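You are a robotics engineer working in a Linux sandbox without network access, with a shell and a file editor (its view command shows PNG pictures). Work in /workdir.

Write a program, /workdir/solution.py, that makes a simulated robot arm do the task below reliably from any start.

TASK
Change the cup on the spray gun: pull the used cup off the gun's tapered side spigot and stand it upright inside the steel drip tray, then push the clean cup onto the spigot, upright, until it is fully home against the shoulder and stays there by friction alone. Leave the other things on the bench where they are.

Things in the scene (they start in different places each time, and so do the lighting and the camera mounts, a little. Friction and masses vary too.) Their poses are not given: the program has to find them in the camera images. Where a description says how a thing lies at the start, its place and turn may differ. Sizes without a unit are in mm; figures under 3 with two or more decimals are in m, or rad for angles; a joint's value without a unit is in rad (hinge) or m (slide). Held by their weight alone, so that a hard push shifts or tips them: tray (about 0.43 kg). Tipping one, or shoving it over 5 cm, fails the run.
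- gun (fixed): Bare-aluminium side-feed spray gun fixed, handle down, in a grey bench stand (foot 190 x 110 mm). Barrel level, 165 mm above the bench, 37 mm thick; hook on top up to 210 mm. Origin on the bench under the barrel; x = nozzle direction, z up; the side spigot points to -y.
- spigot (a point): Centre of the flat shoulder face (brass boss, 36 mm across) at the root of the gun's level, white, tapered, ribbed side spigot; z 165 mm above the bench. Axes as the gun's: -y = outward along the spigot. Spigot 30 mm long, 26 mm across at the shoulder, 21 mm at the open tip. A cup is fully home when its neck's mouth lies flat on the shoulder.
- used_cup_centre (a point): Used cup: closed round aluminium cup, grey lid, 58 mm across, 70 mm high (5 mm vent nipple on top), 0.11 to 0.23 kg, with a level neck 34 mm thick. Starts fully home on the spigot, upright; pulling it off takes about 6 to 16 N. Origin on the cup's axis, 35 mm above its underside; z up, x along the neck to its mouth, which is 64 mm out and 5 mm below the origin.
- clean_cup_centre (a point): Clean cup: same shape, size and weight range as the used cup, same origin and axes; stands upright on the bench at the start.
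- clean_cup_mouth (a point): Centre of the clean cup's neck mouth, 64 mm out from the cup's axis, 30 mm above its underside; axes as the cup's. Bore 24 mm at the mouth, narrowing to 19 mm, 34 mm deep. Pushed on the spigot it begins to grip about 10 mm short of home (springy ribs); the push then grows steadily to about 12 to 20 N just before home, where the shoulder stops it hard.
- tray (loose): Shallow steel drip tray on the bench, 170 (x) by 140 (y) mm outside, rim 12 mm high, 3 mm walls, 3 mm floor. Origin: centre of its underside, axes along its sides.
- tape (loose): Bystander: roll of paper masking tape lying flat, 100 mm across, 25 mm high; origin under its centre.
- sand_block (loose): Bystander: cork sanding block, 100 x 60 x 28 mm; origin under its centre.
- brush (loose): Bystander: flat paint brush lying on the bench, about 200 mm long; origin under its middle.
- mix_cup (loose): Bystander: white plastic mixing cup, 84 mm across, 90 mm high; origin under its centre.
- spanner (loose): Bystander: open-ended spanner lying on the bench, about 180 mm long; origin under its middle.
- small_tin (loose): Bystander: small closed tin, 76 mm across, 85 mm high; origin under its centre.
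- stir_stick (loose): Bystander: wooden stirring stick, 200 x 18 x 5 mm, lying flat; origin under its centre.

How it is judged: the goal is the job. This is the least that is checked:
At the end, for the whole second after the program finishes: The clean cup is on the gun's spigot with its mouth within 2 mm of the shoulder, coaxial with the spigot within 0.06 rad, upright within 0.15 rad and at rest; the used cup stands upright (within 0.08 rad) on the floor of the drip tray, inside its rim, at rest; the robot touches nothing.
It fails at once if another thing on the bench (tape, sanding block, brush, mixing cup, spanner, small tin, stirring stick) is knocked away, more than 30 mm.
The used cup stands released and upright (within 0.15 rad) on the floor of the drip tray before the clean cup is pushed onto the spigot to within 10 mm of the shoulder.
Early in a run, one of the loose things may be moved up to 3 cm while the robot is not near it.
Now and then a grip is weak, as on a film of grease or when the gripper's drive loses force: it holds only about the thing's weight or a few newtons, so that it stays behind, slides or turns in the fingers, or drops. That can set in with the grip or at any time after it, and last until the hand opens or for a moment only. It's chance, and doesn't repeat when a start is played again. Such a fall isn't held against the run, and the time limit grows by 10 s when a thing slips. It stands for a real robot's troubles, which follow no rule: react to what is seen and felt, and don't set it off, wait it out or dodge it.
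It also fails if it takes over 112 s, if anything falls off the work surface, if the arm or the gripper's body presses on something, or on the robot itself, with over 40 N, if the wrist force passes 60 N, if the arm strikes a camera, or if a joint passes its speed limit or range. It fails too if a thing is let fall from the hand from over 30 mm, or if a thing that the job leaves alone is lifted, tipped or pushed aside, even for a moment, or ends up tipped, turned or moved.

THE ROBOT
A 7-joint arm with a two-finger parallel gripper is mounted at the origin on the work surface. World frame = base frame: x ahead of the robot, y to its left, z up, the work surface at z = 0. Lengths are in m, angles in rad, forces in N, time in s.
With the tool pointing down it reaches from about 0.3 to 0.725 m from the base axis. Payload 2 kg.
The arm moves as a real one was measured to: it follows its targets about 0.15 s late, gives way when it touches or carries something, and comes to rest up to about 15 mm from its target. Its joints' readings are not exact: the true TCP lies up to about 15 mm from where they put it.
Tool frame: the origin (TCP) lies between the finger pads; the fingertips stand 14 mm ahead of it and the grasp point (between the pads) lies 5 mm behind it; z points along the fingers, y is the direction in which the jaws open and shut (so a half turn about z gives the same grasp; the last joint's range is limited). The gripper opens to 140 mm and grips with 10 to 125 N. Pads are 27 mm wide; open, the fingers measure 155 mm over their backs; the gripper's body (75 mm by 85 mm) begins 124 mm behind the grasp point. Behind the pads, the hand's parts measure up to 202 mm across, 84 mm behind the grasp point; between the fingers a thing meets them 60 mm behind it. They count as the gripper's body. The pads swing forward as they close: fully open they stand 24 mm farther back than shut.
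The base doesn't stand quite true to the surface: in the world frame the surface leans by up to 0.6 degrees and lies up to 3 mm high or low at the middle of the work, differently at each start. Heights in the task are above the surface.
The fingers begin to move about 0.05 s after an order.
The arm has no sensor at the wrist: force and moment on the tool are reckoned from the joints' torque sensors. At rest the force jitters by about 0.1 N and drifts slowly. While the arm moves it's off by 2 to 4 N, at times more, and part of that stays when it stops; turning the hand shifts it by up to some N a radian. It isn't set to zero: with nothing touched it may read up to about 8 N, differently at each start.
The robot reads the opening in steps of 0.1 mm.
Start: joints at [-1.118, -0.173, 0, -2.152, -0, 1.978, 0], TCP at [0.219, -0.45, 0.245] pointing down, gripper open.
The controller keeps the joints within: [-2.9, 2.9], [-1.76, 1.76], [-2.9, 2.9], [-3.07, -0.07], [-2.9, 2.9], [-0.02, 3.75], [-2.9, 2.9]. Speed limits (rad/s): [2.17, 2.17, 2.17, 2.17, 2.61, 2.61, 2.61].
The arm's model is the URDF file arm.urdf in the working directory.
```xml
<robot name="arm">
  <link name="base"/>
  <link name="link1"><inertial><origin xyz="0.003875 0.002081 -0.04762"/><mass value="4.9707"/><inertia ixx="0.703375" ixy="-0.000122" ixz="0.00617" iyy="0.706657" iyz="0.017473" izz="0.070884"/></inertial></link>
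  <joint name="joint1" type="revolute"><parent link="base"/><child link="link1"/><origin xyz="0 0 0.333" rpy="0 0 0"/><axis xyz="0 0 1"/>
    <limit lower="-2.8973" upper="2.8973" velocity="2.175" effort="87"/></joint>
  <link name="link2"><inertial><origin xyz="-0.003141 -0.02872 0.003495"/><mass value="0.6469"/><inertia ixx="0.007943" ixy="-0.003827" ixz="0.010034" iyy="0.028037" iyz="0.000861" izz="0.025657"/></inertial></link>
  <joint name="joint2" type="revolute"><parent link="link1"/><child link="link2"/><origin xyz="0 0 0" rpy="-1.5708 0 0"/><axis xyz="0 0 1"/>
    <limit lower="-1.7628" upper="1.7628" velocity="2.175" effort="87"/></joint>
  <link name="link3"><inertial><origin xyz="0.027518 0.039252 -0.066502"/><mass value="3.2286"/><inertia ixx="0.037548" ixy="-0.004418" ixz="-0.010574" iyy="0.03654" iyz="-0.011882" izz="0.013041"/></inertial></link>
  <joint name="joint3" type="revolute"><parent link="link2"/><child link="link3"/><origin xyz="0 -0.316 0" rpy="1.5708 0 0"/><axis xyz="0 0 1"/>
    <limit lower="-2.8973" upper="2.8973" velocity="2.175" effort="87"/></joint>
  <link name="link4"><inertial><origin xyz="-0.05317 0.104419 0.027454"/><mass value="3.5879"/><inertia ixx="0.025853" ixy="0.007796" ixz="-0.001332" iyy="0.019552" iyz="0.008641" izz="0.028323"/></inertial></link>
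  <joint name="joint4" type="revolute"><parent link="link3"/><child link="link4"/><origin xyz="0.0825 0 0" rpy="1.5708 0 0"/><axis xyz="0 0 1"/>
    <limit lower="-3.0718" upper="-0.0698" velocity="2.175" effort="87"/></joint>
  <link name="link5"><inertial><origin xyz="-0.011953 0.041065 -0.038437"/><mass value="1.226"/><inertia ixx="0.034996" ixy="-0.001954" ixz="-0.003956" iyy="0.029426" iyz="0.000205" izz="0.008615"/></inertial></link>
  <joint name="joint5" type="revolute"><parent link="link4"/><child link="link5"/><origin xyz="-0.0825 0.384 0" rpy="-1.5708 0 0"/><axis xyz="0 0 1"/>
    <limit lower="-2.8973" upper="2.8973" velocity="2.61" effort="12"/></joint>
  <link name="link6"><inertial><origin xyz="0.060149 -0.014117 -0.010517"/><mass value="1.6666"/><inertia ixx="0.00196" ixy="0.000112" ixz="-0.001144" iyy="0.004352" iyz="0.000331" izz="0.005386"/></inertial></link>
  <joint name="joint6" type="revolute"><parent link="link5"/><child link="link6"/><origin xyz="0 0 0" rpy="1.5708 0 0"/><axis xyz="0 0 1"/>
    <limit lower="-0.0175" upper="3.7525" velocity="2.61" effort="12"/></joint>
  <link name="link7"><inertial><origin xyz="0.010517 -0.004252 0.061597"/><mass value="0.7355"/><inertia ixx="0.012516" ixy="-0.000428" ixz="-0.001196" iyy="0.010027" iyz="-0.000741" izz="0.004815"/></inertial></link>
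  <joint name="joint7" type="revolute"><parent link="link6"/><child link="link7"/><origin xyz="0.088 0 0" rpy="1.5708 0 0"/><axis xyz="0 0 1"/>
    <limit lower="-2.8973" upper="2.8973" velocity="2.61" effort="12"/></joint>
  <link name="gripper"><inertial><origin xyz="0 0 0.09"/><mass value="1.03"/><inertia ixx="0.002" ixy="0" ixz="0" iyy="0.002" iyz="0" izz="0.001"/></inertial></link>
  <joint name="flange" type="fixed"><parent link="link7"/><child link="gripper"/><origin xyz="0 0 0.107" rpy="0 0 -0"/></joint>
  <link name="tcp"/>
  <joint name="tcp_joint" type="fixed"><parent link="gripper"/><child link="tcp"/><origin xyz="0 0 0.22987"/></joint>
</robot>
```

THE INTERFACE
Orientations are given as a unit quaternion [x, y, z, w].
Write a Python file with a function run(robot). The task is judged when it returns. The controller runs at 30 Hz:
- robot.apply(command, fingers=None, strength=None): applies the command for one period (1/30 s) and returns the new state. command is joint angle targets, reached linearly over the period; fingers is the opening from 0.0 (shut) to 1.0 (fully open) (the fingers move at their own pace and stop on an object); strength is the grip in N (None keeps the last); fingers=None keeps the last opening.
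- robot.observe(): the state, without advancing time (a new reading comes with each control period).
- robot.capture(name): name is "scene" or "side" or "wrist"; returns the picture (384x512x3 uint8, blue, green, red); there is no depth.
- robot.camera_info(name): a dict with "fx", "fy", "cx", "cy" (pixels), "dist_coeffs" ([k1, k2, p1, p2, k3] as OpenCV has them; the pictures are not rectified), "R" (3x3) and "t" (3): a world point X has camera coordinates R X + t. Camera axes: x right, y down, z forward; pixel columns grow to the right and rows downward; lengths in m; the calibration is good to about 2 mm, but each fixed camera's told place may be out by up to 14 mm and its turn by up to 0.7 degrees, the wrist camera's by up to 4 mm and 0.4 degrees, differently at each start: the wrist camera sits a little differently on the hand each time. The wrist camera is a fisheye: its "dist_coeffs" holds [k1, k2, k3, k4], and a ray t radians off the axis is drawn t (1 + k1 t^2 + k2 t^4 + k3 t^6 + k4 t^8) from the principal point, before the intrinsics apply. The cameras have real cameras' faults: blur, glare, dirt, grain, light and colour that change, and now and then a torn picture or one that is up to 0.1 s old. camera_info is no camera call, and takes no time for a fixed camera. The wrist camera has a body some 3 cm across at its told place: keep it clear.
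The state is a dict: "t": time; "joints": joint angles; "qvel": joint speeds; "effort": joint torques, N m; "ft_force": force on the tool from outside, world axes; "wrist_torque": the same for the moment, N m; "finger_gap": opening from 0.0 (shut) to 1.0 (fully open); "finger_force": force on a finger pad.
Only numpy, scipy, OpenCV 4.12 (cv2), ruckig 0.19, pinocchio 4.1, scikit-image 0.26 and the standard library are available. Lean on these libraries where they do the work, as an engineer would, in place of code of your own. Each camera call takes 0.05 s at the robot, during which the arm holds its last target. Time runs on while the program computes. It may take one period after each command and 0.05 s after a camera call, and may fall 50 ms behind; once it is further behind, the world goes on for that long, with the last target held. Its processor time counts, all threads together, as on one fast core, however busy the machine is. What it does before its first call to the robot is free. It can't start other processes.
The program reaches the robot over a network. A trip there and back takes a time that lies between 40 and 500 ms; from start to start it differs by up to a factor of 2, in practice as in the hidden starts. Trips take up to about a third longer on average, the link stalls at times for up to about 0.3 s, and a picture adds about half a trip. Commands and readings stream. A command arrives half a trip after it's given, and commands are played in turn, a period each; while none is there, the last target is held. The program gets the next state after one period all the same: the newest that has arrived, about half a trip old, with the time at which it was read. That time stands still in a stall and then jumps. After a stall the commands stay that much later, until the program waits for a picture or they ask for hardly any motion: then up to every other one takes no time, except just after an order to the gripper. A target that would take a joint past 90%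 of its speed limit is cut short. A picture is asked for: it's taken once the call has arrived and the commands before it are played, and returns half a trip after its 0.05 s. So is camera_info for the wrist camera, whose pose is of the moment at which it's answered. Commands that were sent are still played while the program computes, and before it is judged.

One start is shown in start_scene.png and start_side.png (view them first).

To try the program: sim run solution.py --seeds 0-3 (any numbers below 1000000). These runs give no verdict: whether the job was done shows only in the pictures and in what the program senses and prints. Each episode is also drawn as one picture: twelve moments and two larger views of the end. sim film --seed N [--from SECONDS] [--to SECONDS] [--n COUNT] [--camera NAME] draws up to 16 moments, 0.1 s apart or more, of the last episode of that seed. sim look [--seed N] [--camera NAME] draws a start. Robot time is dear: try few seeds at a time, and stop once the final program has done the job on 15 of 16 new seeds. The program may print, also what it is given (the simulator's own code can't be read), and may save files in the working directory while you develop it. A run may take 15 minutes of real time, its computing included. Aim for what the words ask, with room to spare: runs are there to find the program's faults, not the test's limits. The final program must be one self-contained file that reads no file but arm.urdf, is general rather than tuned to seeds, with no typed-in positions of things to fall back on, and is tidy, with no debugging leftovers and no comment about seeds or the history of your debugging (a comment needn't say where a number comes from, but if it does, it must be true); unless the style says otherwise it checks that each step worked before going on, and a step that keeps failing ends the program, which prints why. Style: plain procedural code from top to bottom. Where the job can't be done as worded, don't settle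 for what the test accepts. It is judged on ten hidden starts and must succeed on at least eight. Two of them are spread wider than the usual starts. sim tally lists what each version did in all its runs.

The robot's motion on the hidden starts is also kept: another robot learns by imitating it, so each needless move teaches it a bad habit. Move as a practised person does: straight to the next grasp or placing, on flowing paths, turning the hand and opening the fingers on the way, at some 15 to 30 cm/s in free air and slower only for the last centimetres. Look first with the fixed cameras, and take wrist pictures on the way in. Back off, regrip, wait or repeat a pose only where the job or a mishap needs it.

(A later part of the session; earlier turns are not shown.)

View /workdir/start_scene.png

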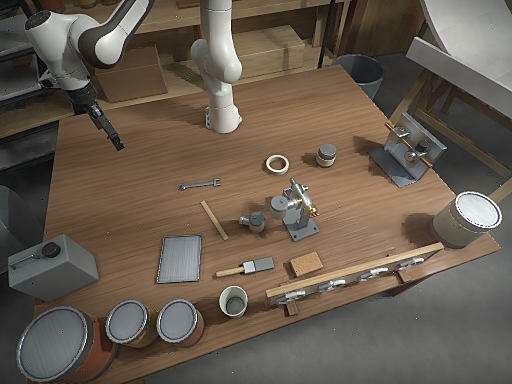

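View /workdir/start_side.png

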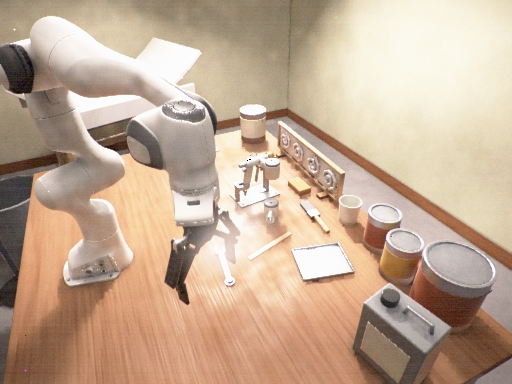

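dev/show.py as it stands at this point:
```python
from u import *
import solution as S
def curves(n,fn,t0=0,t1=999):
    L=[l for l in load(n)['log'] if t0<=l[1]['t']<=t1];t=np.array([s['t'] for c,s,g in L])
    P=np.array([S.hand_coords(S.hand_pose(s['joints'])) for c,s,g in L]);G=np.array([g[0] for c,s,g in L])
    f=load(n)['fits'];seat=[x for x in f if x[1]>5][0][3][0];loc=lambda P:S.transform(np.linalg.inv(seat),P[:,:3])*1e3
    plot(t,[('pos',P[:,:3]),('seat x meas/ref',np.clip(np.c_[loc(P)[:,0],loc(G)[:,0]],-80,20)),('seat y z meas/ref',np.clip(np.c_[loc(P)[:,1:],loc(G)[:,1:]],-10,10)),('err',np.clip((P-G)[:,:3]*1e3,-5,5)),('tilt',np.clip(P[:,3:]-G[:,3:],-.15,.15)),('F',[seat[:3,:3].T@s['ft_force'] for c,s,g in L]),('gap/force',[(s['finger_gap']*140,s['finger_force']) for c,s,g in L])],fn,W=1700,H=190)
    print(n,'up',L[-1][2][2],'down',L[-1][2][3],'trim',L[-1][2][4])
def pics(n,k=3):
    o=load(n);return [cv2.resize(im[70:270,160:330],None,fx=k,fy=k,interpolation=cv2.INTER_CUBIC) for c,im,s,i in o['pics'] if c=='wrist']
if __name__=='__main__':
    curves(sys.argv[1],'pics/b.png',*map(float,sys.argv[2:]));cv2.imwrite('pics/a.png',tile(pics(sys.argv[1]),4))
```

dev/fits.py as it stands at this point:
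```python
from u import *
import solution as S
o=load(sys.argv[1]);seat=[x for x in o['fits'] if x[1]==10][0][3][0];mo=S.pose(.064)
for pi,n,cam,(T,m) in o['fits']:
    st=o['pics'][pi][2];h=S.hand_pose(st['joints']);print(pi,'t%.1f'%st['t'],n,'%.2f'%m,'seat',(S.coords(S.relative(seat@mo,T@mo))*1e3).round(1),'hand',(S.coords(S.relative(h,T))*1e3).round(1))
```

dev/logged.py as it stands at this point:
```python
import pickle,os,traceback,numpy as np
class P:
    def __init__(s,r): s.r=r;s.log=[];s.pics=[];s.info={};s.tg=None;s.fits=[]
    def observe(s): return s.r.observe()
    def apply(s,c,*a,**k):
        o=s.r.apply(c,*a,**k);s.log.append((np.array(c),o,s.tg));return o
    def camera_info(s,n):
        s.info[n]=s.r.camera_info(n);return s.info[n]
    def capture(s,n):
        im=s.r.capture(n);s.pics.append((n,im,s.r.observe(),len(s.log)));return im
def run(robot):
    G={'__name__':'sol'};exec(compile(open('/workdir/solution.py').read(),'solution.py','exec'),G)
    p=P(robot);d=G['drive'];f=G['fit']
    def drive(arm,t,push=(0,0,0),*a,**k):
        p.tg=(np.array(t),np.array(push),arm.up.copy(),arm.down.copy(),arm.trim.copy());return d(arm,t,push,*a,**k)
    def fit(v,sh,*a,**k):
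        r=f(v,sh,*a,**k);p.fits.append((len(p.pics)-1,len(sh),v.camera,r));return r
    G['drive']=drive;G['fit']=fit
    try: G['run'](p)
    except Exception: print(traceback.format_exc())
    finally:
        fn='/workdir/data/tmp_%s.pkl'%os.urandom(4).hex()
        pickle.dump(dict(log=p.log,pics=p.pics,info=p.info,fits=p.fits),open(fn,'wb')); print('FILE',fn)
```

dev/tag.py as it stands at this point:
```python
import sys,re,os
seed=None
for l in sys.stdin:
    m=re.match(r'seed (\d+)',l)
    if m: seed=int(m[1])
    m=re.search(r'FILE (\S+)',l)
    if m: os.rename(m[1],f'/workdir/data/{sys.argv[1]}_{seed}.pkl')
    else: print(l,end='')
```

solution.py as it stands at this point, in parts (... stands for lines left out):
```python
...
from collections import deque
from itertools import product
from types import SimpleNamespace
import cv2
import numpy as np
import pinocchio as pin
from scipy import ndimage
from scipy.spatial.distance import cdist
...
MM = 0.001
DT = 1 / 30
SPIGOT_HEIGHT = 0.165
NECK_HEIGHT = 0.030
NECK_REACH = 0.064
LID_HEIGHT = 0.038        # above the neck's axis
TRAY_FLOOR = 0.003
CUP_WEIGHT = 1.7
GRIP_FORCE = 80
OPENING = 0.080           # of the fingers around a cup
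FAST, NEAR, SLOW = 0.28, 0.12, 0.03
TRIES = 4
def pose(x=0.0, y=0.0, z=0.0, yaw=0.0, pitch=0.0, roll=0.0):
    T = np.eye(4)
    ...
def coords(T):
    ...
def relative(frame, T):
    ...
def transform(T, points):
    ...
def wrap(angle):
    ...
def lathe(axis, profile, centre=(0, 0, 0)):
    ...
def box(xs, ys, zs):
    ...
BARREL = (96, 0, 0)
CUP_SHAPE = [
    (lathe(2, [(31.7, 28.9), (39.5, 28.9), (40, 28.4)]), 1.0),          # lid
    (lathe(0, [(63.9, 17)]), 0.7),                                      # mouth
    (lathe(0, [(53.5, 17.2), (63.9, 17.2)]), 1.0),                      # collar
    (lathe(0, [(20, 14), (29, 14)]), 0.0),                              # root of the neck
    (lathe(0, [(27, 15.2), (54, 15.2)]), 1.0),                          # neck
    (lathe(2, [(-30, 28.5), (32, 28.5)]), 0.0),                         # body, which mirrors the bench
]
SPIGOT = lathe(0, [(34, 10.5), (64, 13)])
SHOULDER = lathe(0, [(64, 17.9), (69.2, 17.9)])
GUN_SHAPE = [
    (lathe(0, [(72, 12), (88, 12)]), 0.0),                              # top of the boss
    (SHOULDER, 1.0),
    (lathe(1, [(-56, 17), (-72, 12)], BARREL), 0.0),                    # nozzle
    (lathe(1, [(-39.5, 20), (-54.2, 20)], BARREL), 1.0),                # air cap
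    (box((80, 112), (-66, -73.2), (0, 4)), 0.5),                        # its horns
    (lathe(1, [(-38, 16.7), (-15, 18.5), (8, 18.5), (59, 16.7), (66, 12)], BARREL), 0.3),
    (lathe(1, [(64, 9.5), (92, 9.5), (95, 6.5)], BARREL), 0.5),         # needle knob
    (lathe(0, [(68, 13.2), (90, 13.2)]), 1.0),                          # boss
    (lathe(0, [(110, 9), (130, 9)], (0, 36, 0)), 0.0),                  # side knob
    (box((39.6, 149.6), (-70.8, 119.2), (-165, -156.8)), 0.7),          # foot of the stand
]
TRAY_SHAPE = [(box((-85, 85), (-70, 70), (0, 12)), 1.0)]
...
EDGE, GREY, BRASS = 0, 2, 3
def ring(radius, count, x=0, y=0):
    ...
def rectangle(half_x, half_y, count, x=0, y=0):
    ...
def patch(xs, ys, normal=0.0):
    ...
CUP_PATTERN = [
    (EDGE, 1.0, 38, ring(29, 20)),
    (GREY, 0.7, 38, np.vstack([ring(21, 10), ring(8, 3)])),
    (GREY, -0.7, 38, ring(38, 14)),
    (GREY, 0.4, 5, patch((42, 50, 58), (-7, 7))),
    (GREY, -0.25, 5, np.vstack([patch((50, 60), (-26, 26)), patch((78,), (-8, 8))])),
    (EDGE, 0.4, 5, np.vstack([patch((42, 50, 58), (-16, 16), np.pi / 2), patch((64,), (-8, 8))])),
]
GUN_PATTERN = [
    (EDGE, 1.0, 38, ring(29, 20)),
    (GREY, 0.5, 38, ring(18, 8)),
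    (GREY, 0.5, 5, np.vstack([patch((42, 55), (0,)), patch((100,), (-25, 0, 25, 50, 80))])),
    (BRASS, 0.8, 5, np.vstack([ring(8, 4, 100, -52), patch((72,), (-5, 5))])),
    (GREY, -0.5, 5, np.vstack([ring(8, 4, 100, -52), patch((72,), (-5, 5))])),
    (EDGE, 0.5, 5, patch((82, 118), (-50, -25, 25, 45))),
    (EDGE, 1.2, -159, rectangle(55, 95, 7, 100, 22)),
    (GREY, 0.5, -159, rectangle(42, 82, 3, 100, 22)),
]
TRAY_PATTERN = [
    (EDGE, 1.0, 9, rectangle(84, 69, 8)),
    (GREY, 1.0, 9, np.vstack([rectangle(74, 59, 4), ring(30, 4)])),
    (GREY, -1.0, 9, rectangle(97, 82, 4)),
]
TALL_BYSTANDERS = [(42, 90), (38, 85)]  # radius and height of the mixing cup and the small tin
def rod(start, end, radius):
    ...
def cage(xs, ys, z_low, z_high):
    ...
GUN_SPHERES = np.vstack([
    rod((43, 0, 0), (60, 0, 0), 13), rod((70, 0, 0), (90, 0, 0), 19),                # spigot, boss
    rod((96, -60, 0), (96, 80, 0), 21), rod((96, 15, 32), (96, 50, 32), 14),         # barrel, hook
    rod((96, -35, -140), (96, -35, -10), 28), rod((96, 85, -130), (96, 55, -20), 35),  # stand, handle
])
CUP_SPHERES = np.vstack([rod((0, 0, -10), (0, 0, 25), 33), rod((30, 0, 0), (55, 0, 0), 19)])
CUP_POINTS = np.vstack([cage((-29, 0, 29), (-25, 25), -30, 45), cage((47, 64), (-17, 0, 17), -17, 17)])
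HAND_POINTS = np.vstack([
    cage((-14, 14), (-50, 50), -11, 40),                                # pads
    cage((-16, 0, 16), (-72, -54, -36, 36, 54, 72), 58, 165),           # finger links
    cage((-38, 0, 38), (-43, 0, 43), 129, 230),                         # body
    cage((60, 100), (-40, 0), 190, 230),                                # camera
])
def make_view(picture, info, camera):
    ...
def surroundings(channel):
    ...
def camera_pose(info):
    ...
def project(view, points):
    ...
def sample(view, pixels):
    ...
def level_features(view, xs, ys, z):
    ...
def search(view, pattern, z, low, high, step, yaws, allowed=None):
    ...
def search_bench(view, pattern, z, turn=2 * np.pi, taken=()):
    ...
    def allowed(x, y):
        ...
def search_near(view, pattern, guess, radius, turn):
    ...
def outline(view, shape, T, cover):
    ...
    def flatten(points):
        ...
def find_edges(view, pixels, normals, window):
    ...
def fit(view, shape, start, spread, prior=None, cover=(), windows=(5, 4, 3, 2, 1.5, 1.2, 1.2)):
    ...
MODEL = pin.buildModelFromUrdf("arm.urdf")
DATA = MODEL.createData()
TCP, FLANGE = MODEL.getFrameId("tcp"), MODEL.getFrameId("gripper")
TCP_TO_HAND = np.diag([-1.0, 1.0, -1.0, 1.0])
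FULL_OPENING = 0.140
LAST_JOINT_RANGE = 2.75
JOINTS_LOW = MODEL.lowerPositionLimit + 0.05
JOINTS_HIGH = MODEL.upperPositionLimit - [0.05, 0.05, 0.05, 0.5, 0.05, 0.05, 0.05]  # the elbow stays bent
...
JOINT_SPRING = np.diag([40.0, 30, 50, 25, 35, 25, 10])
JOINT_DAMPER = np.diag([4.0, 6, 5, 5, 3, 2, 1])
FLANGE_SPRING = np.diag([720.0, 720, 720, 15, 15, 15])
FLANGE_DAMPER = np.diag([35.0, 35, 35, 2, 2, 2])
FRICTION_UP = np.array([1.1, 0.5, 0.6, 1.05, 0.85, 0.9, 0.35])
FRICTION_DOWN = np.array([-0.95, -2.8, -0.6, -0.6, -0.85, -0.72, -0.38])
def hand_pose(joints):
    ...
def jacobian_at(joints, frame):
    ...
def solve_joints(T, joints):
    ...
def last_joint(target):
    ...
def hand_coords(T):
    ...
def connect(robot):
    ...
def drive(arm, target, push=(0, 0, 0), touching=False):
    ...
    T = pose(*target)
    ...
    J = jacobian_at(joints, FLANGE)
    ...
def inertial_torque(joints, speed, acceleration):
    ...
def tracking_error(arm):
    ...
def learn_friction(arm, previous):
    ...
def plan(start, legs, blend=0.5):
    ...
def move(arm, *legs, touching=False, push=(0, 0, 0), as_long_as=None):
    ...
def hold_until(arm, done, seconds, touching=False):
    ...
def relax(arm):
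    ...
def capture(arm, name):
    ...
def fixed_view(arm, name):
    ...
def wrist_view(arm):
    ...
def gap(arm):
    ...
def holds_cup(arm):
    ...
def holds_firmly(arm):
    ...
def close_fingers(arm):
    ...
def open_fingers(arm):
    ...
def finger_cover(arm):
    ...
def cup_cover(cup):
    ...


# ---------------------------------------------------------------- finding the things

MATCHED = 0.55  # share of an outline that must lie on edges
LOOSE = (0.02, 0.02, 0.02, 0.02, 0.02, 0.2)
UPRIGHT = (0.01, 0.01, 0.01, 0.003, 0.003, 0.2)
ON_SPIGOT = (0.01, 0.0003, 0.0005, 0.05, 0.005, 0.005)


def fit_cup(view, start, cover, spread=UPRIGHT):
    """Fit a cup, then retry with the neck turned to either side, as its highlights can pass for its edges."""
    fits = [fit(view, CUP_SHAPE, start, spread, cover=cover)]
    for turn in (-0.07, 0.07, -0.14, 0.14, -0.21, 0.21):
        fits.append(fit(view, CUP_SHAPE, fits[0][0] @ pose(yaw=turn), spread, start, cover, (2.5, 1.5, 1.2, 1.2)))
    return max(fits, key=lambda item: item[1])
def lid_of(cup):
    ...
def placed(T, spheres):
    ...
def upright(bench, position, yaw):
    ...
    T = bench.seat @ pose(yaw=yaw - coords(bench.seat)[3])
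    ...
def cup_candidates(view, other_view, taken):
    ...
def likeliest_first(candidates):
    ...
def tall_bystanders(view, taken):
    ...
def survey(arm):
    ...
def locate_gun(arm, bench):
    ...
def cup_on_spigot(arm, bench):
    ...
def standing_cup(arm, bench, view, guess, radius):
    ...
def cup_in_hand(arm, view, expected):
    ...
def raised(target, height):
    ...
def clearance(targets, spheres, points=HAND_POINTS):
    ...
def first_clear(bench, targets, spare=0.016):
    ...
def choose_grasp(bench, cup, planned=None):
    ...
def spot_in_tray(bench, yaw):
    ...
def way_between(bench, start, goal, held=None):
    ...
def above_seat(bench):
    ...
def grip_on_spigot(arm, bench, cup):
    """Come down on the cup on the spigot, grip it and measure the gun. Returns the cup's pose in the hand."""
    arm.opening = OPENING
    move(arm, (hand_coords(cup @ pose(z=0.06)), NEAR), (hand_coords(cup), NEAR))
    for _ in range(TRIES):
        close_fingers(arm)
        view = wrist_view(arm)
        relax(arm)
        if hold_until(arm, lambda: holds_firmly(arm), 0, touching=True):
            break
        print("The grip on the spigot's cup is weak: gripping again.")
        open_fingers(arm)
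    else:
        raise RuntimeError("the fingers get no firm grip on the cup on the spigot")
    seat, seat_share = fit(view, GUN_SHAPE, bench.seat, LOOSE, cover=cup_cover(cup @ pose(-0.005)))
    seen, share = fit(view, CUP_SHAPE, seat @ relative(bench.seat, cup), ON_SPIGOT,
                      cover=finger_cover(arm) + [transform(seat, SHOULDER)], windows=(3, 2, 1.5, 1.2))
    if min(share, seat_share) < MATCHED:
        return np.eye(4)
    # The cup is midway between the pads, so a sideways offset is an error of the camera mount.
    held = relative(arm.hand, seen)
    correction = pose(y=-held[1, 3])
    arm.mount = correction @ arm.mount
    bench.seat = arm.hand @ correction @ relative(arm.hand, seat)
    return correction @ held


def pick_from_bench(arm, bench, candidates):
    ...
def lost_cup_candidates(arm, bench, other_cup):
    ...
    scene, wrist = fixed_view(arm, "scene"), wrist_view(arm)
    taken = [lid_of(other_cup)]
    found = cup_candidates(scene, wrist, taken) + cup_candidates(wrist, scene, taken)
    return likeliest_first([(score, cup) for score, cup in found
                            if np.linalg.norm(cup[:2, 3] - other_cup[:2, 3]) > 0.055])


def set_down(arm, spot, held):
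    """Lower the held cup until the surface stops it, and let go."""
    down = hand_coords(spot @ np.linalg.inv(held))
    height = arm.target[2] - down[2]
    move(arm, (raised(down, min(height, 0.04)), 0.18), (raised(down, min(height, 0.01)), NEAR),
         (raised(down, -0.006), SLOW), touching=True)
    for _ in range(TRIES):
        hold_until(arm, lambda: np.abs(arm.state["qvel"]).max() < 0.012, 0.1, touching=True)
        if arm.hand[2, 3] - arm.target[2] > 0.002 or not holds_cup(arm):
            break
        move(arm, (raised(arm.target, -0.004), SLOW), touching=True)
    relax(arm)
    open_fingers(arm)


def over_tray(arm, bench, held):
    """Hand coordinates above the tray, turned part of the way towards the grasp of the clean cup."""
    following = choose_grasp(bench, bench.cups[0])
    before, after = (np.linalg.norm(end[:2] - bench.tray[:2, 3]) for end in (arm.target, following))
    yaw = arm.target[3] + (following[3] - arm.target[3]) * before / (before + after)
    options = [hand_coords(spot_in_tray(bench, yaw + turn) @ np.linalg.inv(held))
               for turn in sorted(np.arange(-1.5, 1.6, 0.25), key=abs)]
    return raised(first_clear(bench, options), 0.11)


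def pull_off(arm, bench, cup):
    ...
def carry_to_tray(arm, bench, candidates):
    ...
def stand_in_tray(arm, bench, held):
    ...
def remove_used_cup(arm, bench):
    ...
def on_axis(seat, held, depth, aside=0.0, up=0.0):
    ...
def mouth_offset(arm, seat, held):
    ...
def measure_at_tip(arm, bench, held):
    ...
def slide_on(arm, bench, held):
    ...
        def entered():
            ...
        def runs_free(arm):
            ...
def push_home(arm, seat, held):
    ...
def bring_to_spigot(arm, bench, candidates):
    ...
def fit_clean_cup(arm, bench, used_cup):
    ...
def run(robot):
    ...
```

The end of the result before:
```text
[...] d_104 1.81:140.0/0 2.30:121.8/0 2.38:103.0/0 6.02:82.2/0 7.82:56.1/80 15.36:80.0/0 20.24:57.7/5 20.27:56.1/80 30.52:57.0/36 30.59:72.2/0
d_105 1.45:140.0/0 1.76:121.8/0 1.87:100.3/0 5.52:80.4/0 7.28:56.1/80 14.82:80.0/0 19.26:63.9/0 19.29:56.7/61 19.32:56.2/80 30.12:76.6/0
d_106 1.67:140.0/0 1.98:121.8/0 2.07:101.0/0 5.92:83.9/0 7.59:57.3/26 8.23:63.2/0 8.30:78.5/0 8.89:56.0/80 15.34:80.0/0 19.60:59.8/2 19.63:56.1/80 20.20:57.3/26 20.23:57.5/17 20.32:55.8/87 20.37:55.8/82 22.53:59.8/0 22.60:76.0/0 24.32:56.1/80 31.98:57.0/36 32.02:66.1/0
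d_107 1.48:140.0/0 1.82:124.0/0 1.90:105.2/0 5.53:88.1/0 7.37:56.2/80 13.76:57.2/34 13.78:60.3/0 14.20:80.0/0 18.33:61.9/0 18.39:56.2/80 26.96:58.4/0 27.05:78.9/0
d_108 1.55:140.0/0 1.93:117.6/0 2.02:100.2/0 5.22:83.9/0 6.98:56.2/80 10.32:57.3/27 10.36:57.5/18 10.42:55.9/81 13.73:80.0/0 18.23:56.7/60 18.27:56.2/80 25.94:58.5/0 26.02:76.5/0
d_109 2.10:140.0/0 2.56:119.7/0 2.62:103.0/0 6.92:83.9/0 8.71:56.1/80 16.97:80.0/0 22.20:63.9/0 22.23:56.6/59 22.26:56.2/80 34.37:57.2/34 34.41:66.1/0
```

```bash
cd /workdir; python3 dev/show.py d_102 18 34; sim film --seed 102 --from 24.2 --to 30.2 --n 16 --camera wrist; ls -t pics | head -3; cp "pics/$(ls -t pics | grep part_ | head -1)" pics/c.png; python3 dev/fits.py d_108 | awk '$1==4||$1==5' | cut -c1-140
```

View /workdir/pics/c.png

View /workdir/pics/b.png

```text
d_102 up [1.0648 0.5684 0.6031 0.761  0.9145 0.8066 0.3516] down [-1.4096 -2.4851 -0.6    -0.6645 -0.8101 -0.6973 -0.3733] trim [-0.1203 -0.3976 -0.0408  0.1321  0.0156 -0.0704 -0.0318]
picture: /workdir/pics/part_1_102.png
part_1_102.png
a.png
b.png
4 t11.0 1 1.00 seat [ -469.7     8.8  -165.3 -1263.8     6.3     4. ] hand [  17.3    5.2 -143.  -871.6  -26.2  -14.2]
4 t11.0 6 0.75 seat [-448.5   42.   -30.1 -396.7    3.2   -1.8] hand [  0.5   0.2  -7.8  -4.6  -4.  -38.4]
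4 t11.0 6 0.75 seat [-448.5   41.9  -29.9 -397.3    3.2   -1.8] hand [  0.5   0.2  -7.6  -5.2  -4.  -38.4]
4 t11.0 6 0.75 seat [-448.5   42.   -30.1 -396.2    3.2   -1.8] hand [  0.5   0.2  -7.8  -4.1  -4.  -38.4]
4 t11.0 6 0.54 seat [-452.9   34.1  -30.6 -538.3    3.    -2.6] hand [   0.1    0.2   -8.3 -146.1   -9.3  -37.7]
4 t11.0 6 0.64 seat [-446.5   46.1  -29.4 -321.8    3.1   -1.7] hand [  0.9   0.1  -7.1  70.2  -1.4 -38.7]
4 t11.0 6 0.56 seat [-454.9   31.5  -31.1 -588.3    2.9   -2.8] hand [  -0.2    0.3   -8.8 -196.1  -11.1  -37.4]
4 t11.0 6 0.54 seat [-444.9   53.6  -30.1 -205.6    3.    -1.4] hand [  0.5   0.2  -7.8 186.4   2.8 -38.6]
5 t13.7 6 0.72 seat [-442.2   53.2 -134.5 -369.4    0.1    0.1] hand [ -0.3   1.1  -7.3  20.5  -5.  -37.2]
```

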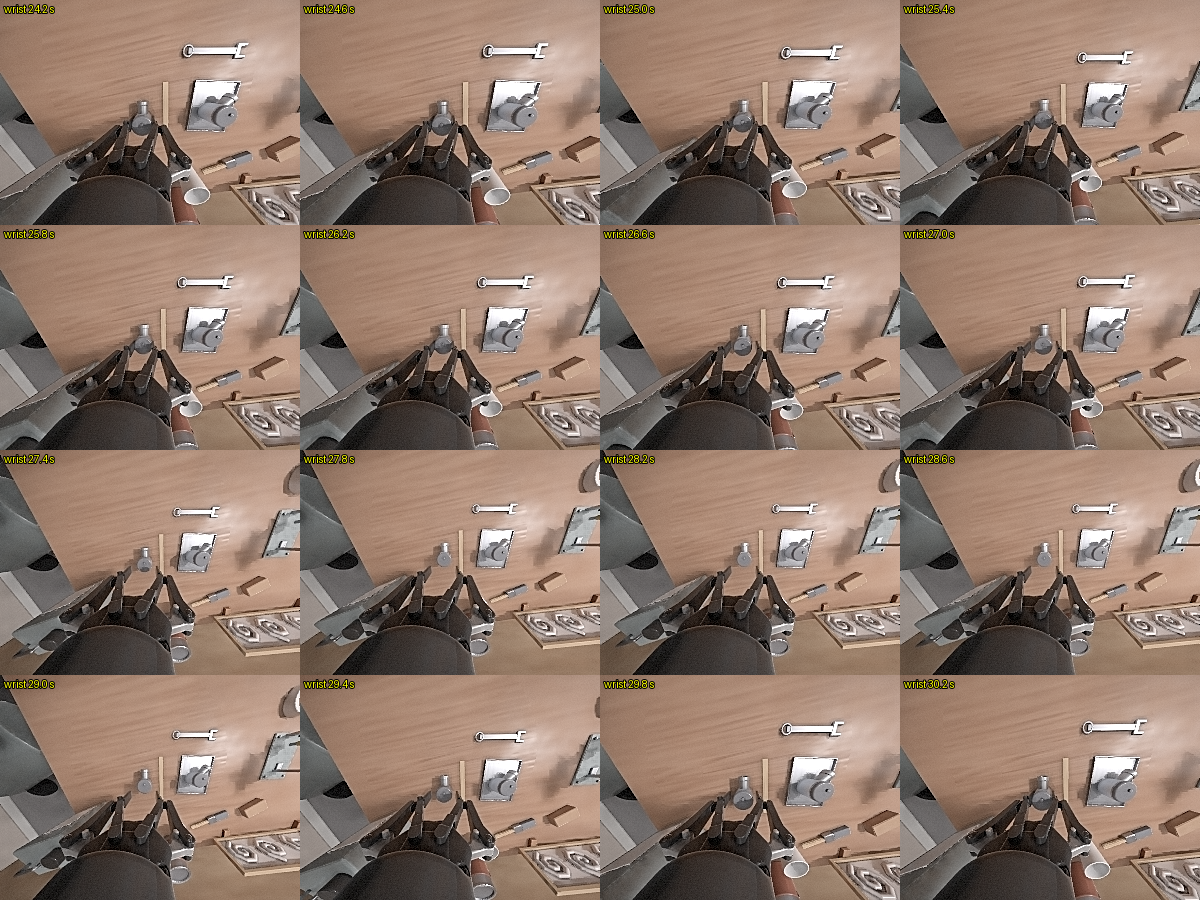

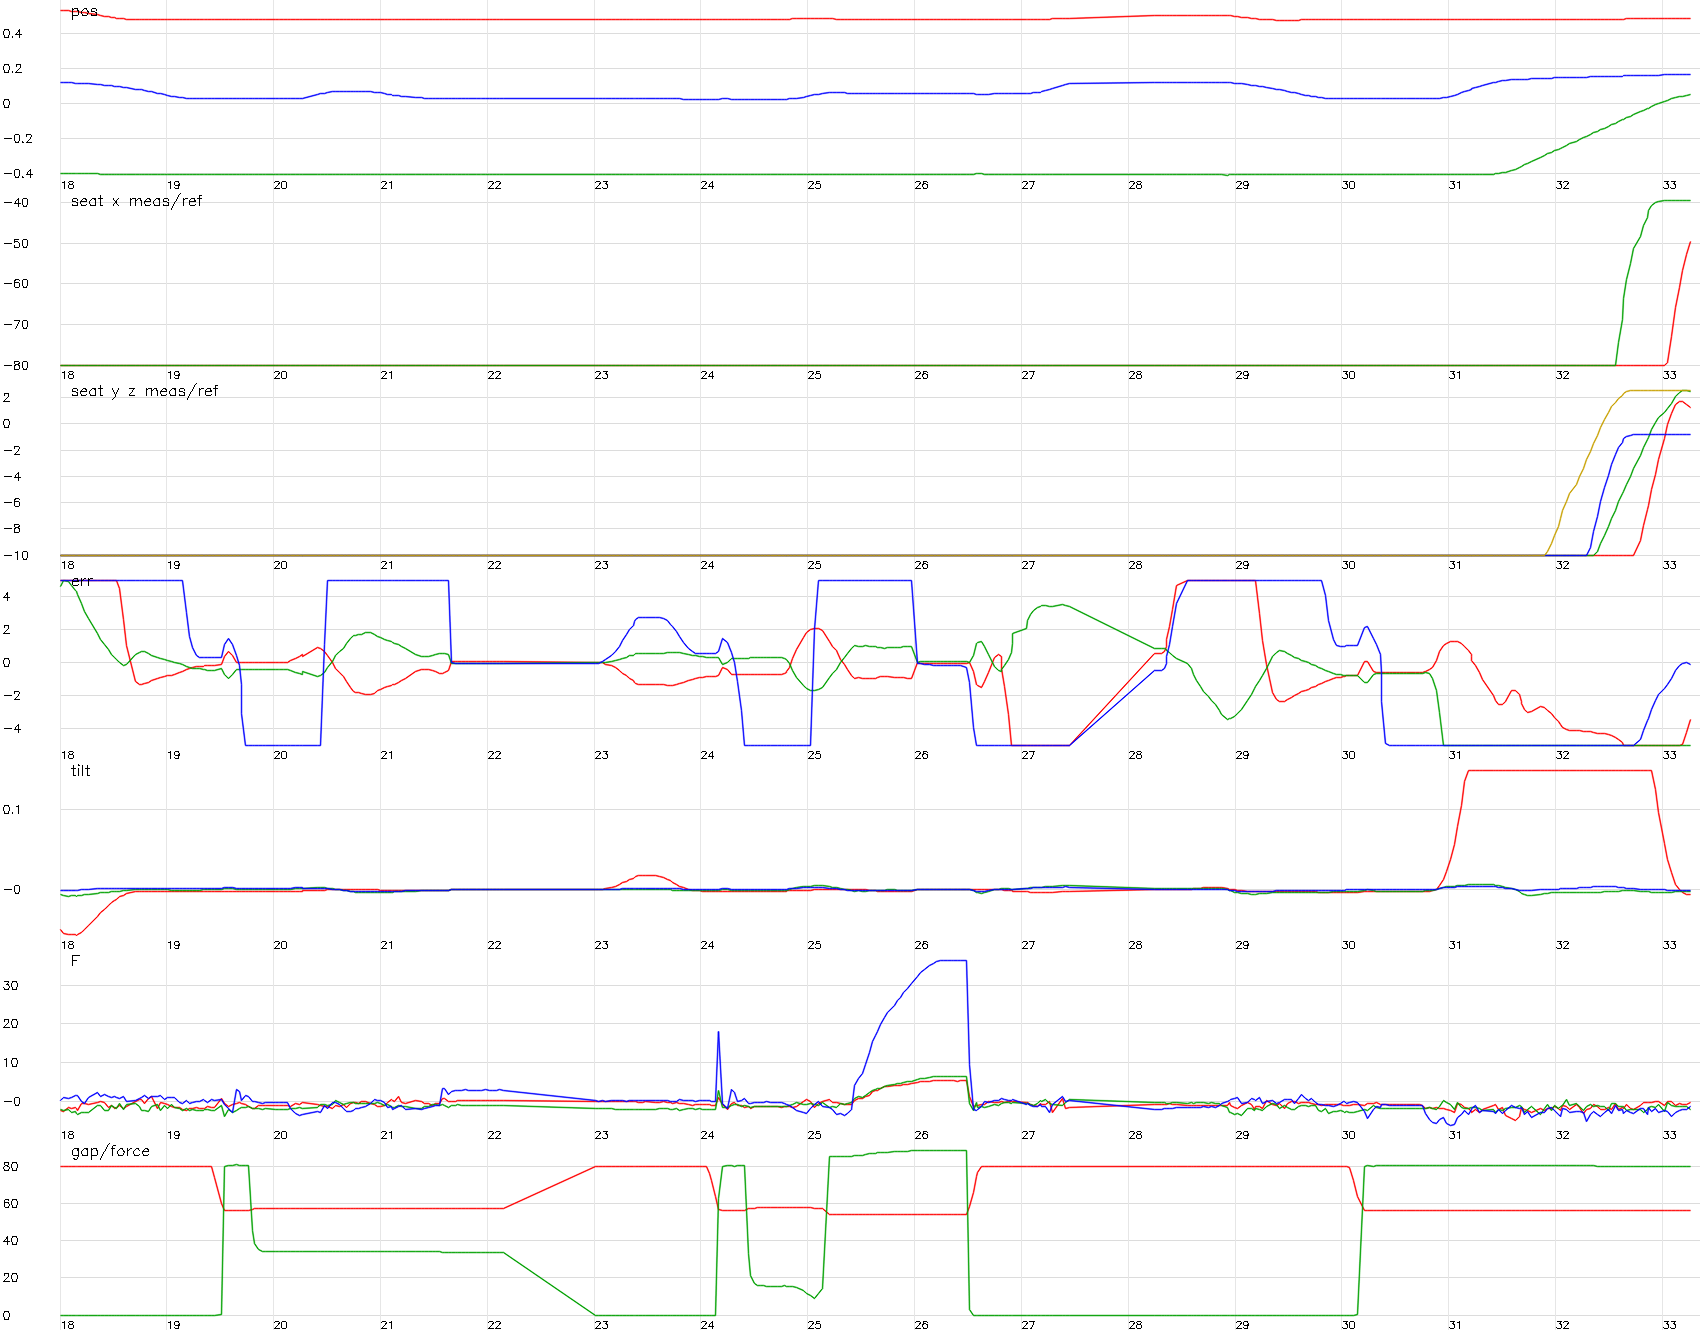

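```bash
cd /workdir; python3 - <<'E'
exec(open('dev/ed.py').read())
between("def set_down","def over_tray",'''def set_down(arm, spot, held, doubt=0.01):
    """Lower the held cup until the surface stops it, and let go. It may hang lower than thought by `doubt`."""
    down = hand_coords(spot @ np.linalg.inv(held))
    height = arm.target[2] - down[2]
    unloaded = arm.state["ft_force"][2]
    move(arm, (raised(down, min(height, 0.05)), 0.18), (raised(down, min(height, doubt)), NEAR),
         (raised(down, -0.006), SLOW), touching=True, as_long_as=lambda arm: arm.state["ft_force"][2] < unloaded + 10)
    for _ in range(TRIES):
        hold_until(arm, lambda: np.abs(arm.state["qvel"]).max() < 0.012, 0.1, touching=True)
        if arm.hand[2, 3] - arm.target[2] > 0.002 or not holds_firmly(arm):
            break
        move(arm, (raised(arm.target, -0.004), SLOW), touching=True)
    if arm.hand[2, 3] > down[2] + 0.055:
        raise RuntimeError("something is in the way of the cup")
    relax(arm)
    open_fingers(arm)


''')
rep("ON_SPIGOT = (0.01, 0.0003, 0.0005, 0.05, 0.005, 0.005)\n","ON_SPIGOT = (0.01, 0.0003, 0.0005, 0.05, 0.005, 0.005)\nGRIPPED_ON_SPIGOT = (0.01, 0.0003, 0.0005, 0.002, 0.003, 0.005)\n")
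rep("relative(bench.seat, cup), ON_SPIGOT,","relative(bench.seat, cup), GRIPPED_ON_SPIGOT,")
save()
s=open('dev/logged.py').read()
for mode in('pull','dropu','dropc','push'):
    open(f'dev/f_{mode}.py','w').write(s.replace("    G['drive']=drive;",f'''    import sys
    st=dict(n=0,done=False);ap=p.apply;mode={mode!r}
    def apply(c,fing,force):
        fr=sys._getframe(2);names=[fr.f_code.co_name,fr.f_back.f_code.co_name];fake=False
        if st['n'] and fing>.3: st['done']=True
        if not st['done']:
            if mode=='pull' and (names[0]=='pull_off' or st['n']):
                h=G['hand_pose'](p.observe()['joints'])[:3,3];st.setdefault('h',h);st['n']+=1
                if np.linalg.norm(h-st['h'])<.012: fing=.425;fake=True
                else: force=10
            if mode=='push' and (names[0]=='push_home' or st['n']):
                st['n']+=1;fing=.42;fake=True
            if mode=='dropu' and names==['move','pull_off'] or mode=='dropc' and names==['move','bring_to_spigot']:
                st['n']+=1
                if 33<st['n']<45: fing=.43
        o=dict(ap(c,fing,force))
        if fake:o['finger_force']=80
        return o
    p.apply=apply
    G['drive']=drive;'''))
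E
(sim run dev/f_pull.py --seeds 100 | python3 dev/tag.py pull; sim run dev/f_push.py --seeds 103 | python3 dev/tag.py push; sim run dev/f_dropu.py --seeds 104,107 | python3 dev/tag.py du;sim run dev/f_dropc.py --seeds 101,102 | python3 dev/tag.py dc)
```

```text
seed 100: ran (28.98 s, 1.3 s of it while the program computed)
  peaks (forces smoothed over 0.04 s; joint_speed as a share of its limit): {'wrist_N': 31.04, 'joint_speed': 0.48}
  printed:
    Done: the used cup stands in the tray and the clean cup is home.
seed 100 drawn, picture: /workdir/pics/film_58_100.png
1 run
seed 103: ran (29.37 s, 1.26 s of it while the program computed)
  peaks (forces smoothed over 0.04 s; joint_speed as a share of its limit): {'wrist_N': 32.2, 'joint_speed': 0.36}
  printed:
    Done: the used cup stands in the tray and the clean cup is home.
seed 103 drawn, picture: /workdir/pics/film_59_103.png
1 run
seed 104: ran (33.56 s, 1.31 s of it while the program computed)
  peaks (forces smoothed over 0.04 s; joint_speed as a share of its limit): {'wrist_N': 30.24, 'joint_speed': 0.59}
  printed:
    Done: the used cup stands in the tray and the clean cup is home.
seed 107: ran (29.97 s, 1.23 s of it while the program computed)
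  peaks (forces smoothed over 0.04 s; joint_speed as a share of its limit): {'wrist_N': 32.36, 'joint_speed': 0.47}
  printed:
    Done: the used cup stands in the tray and the clean cup is home.
seed 104 drawn, picture: /workdir/pics/film_61_104.png
seed 107 drawn, picture: /workdir/pics/film_61_107.png
2 run
seed 101: ran (34.08 s, 1.27 s of it while the program computed)
  peaks (forces smoothed over 0.04 s; joint_speed as a share of its limit): {'wrist_N': 33.23, 'joint_speed': 0.61}
  printed:
    Done: the used cup stands in the tray and the clean cup is home.
seed 102: ran (33.56 s, 1.28 s of it while the program computed)
  peaks (forces smoothed over 0.04 s; joint_speed as a share of its limit): {'wrist_N': 30.28, 'joint_speed': 0.61}
  printed:
    Done: the used cup stands in the tray and the clean cup is home.
seed 101 drawn, picture: /workdir/pics/film_63_101.png
seed 102 drawn, picture: /workdir/pics/film_63_102.png
2 run
```

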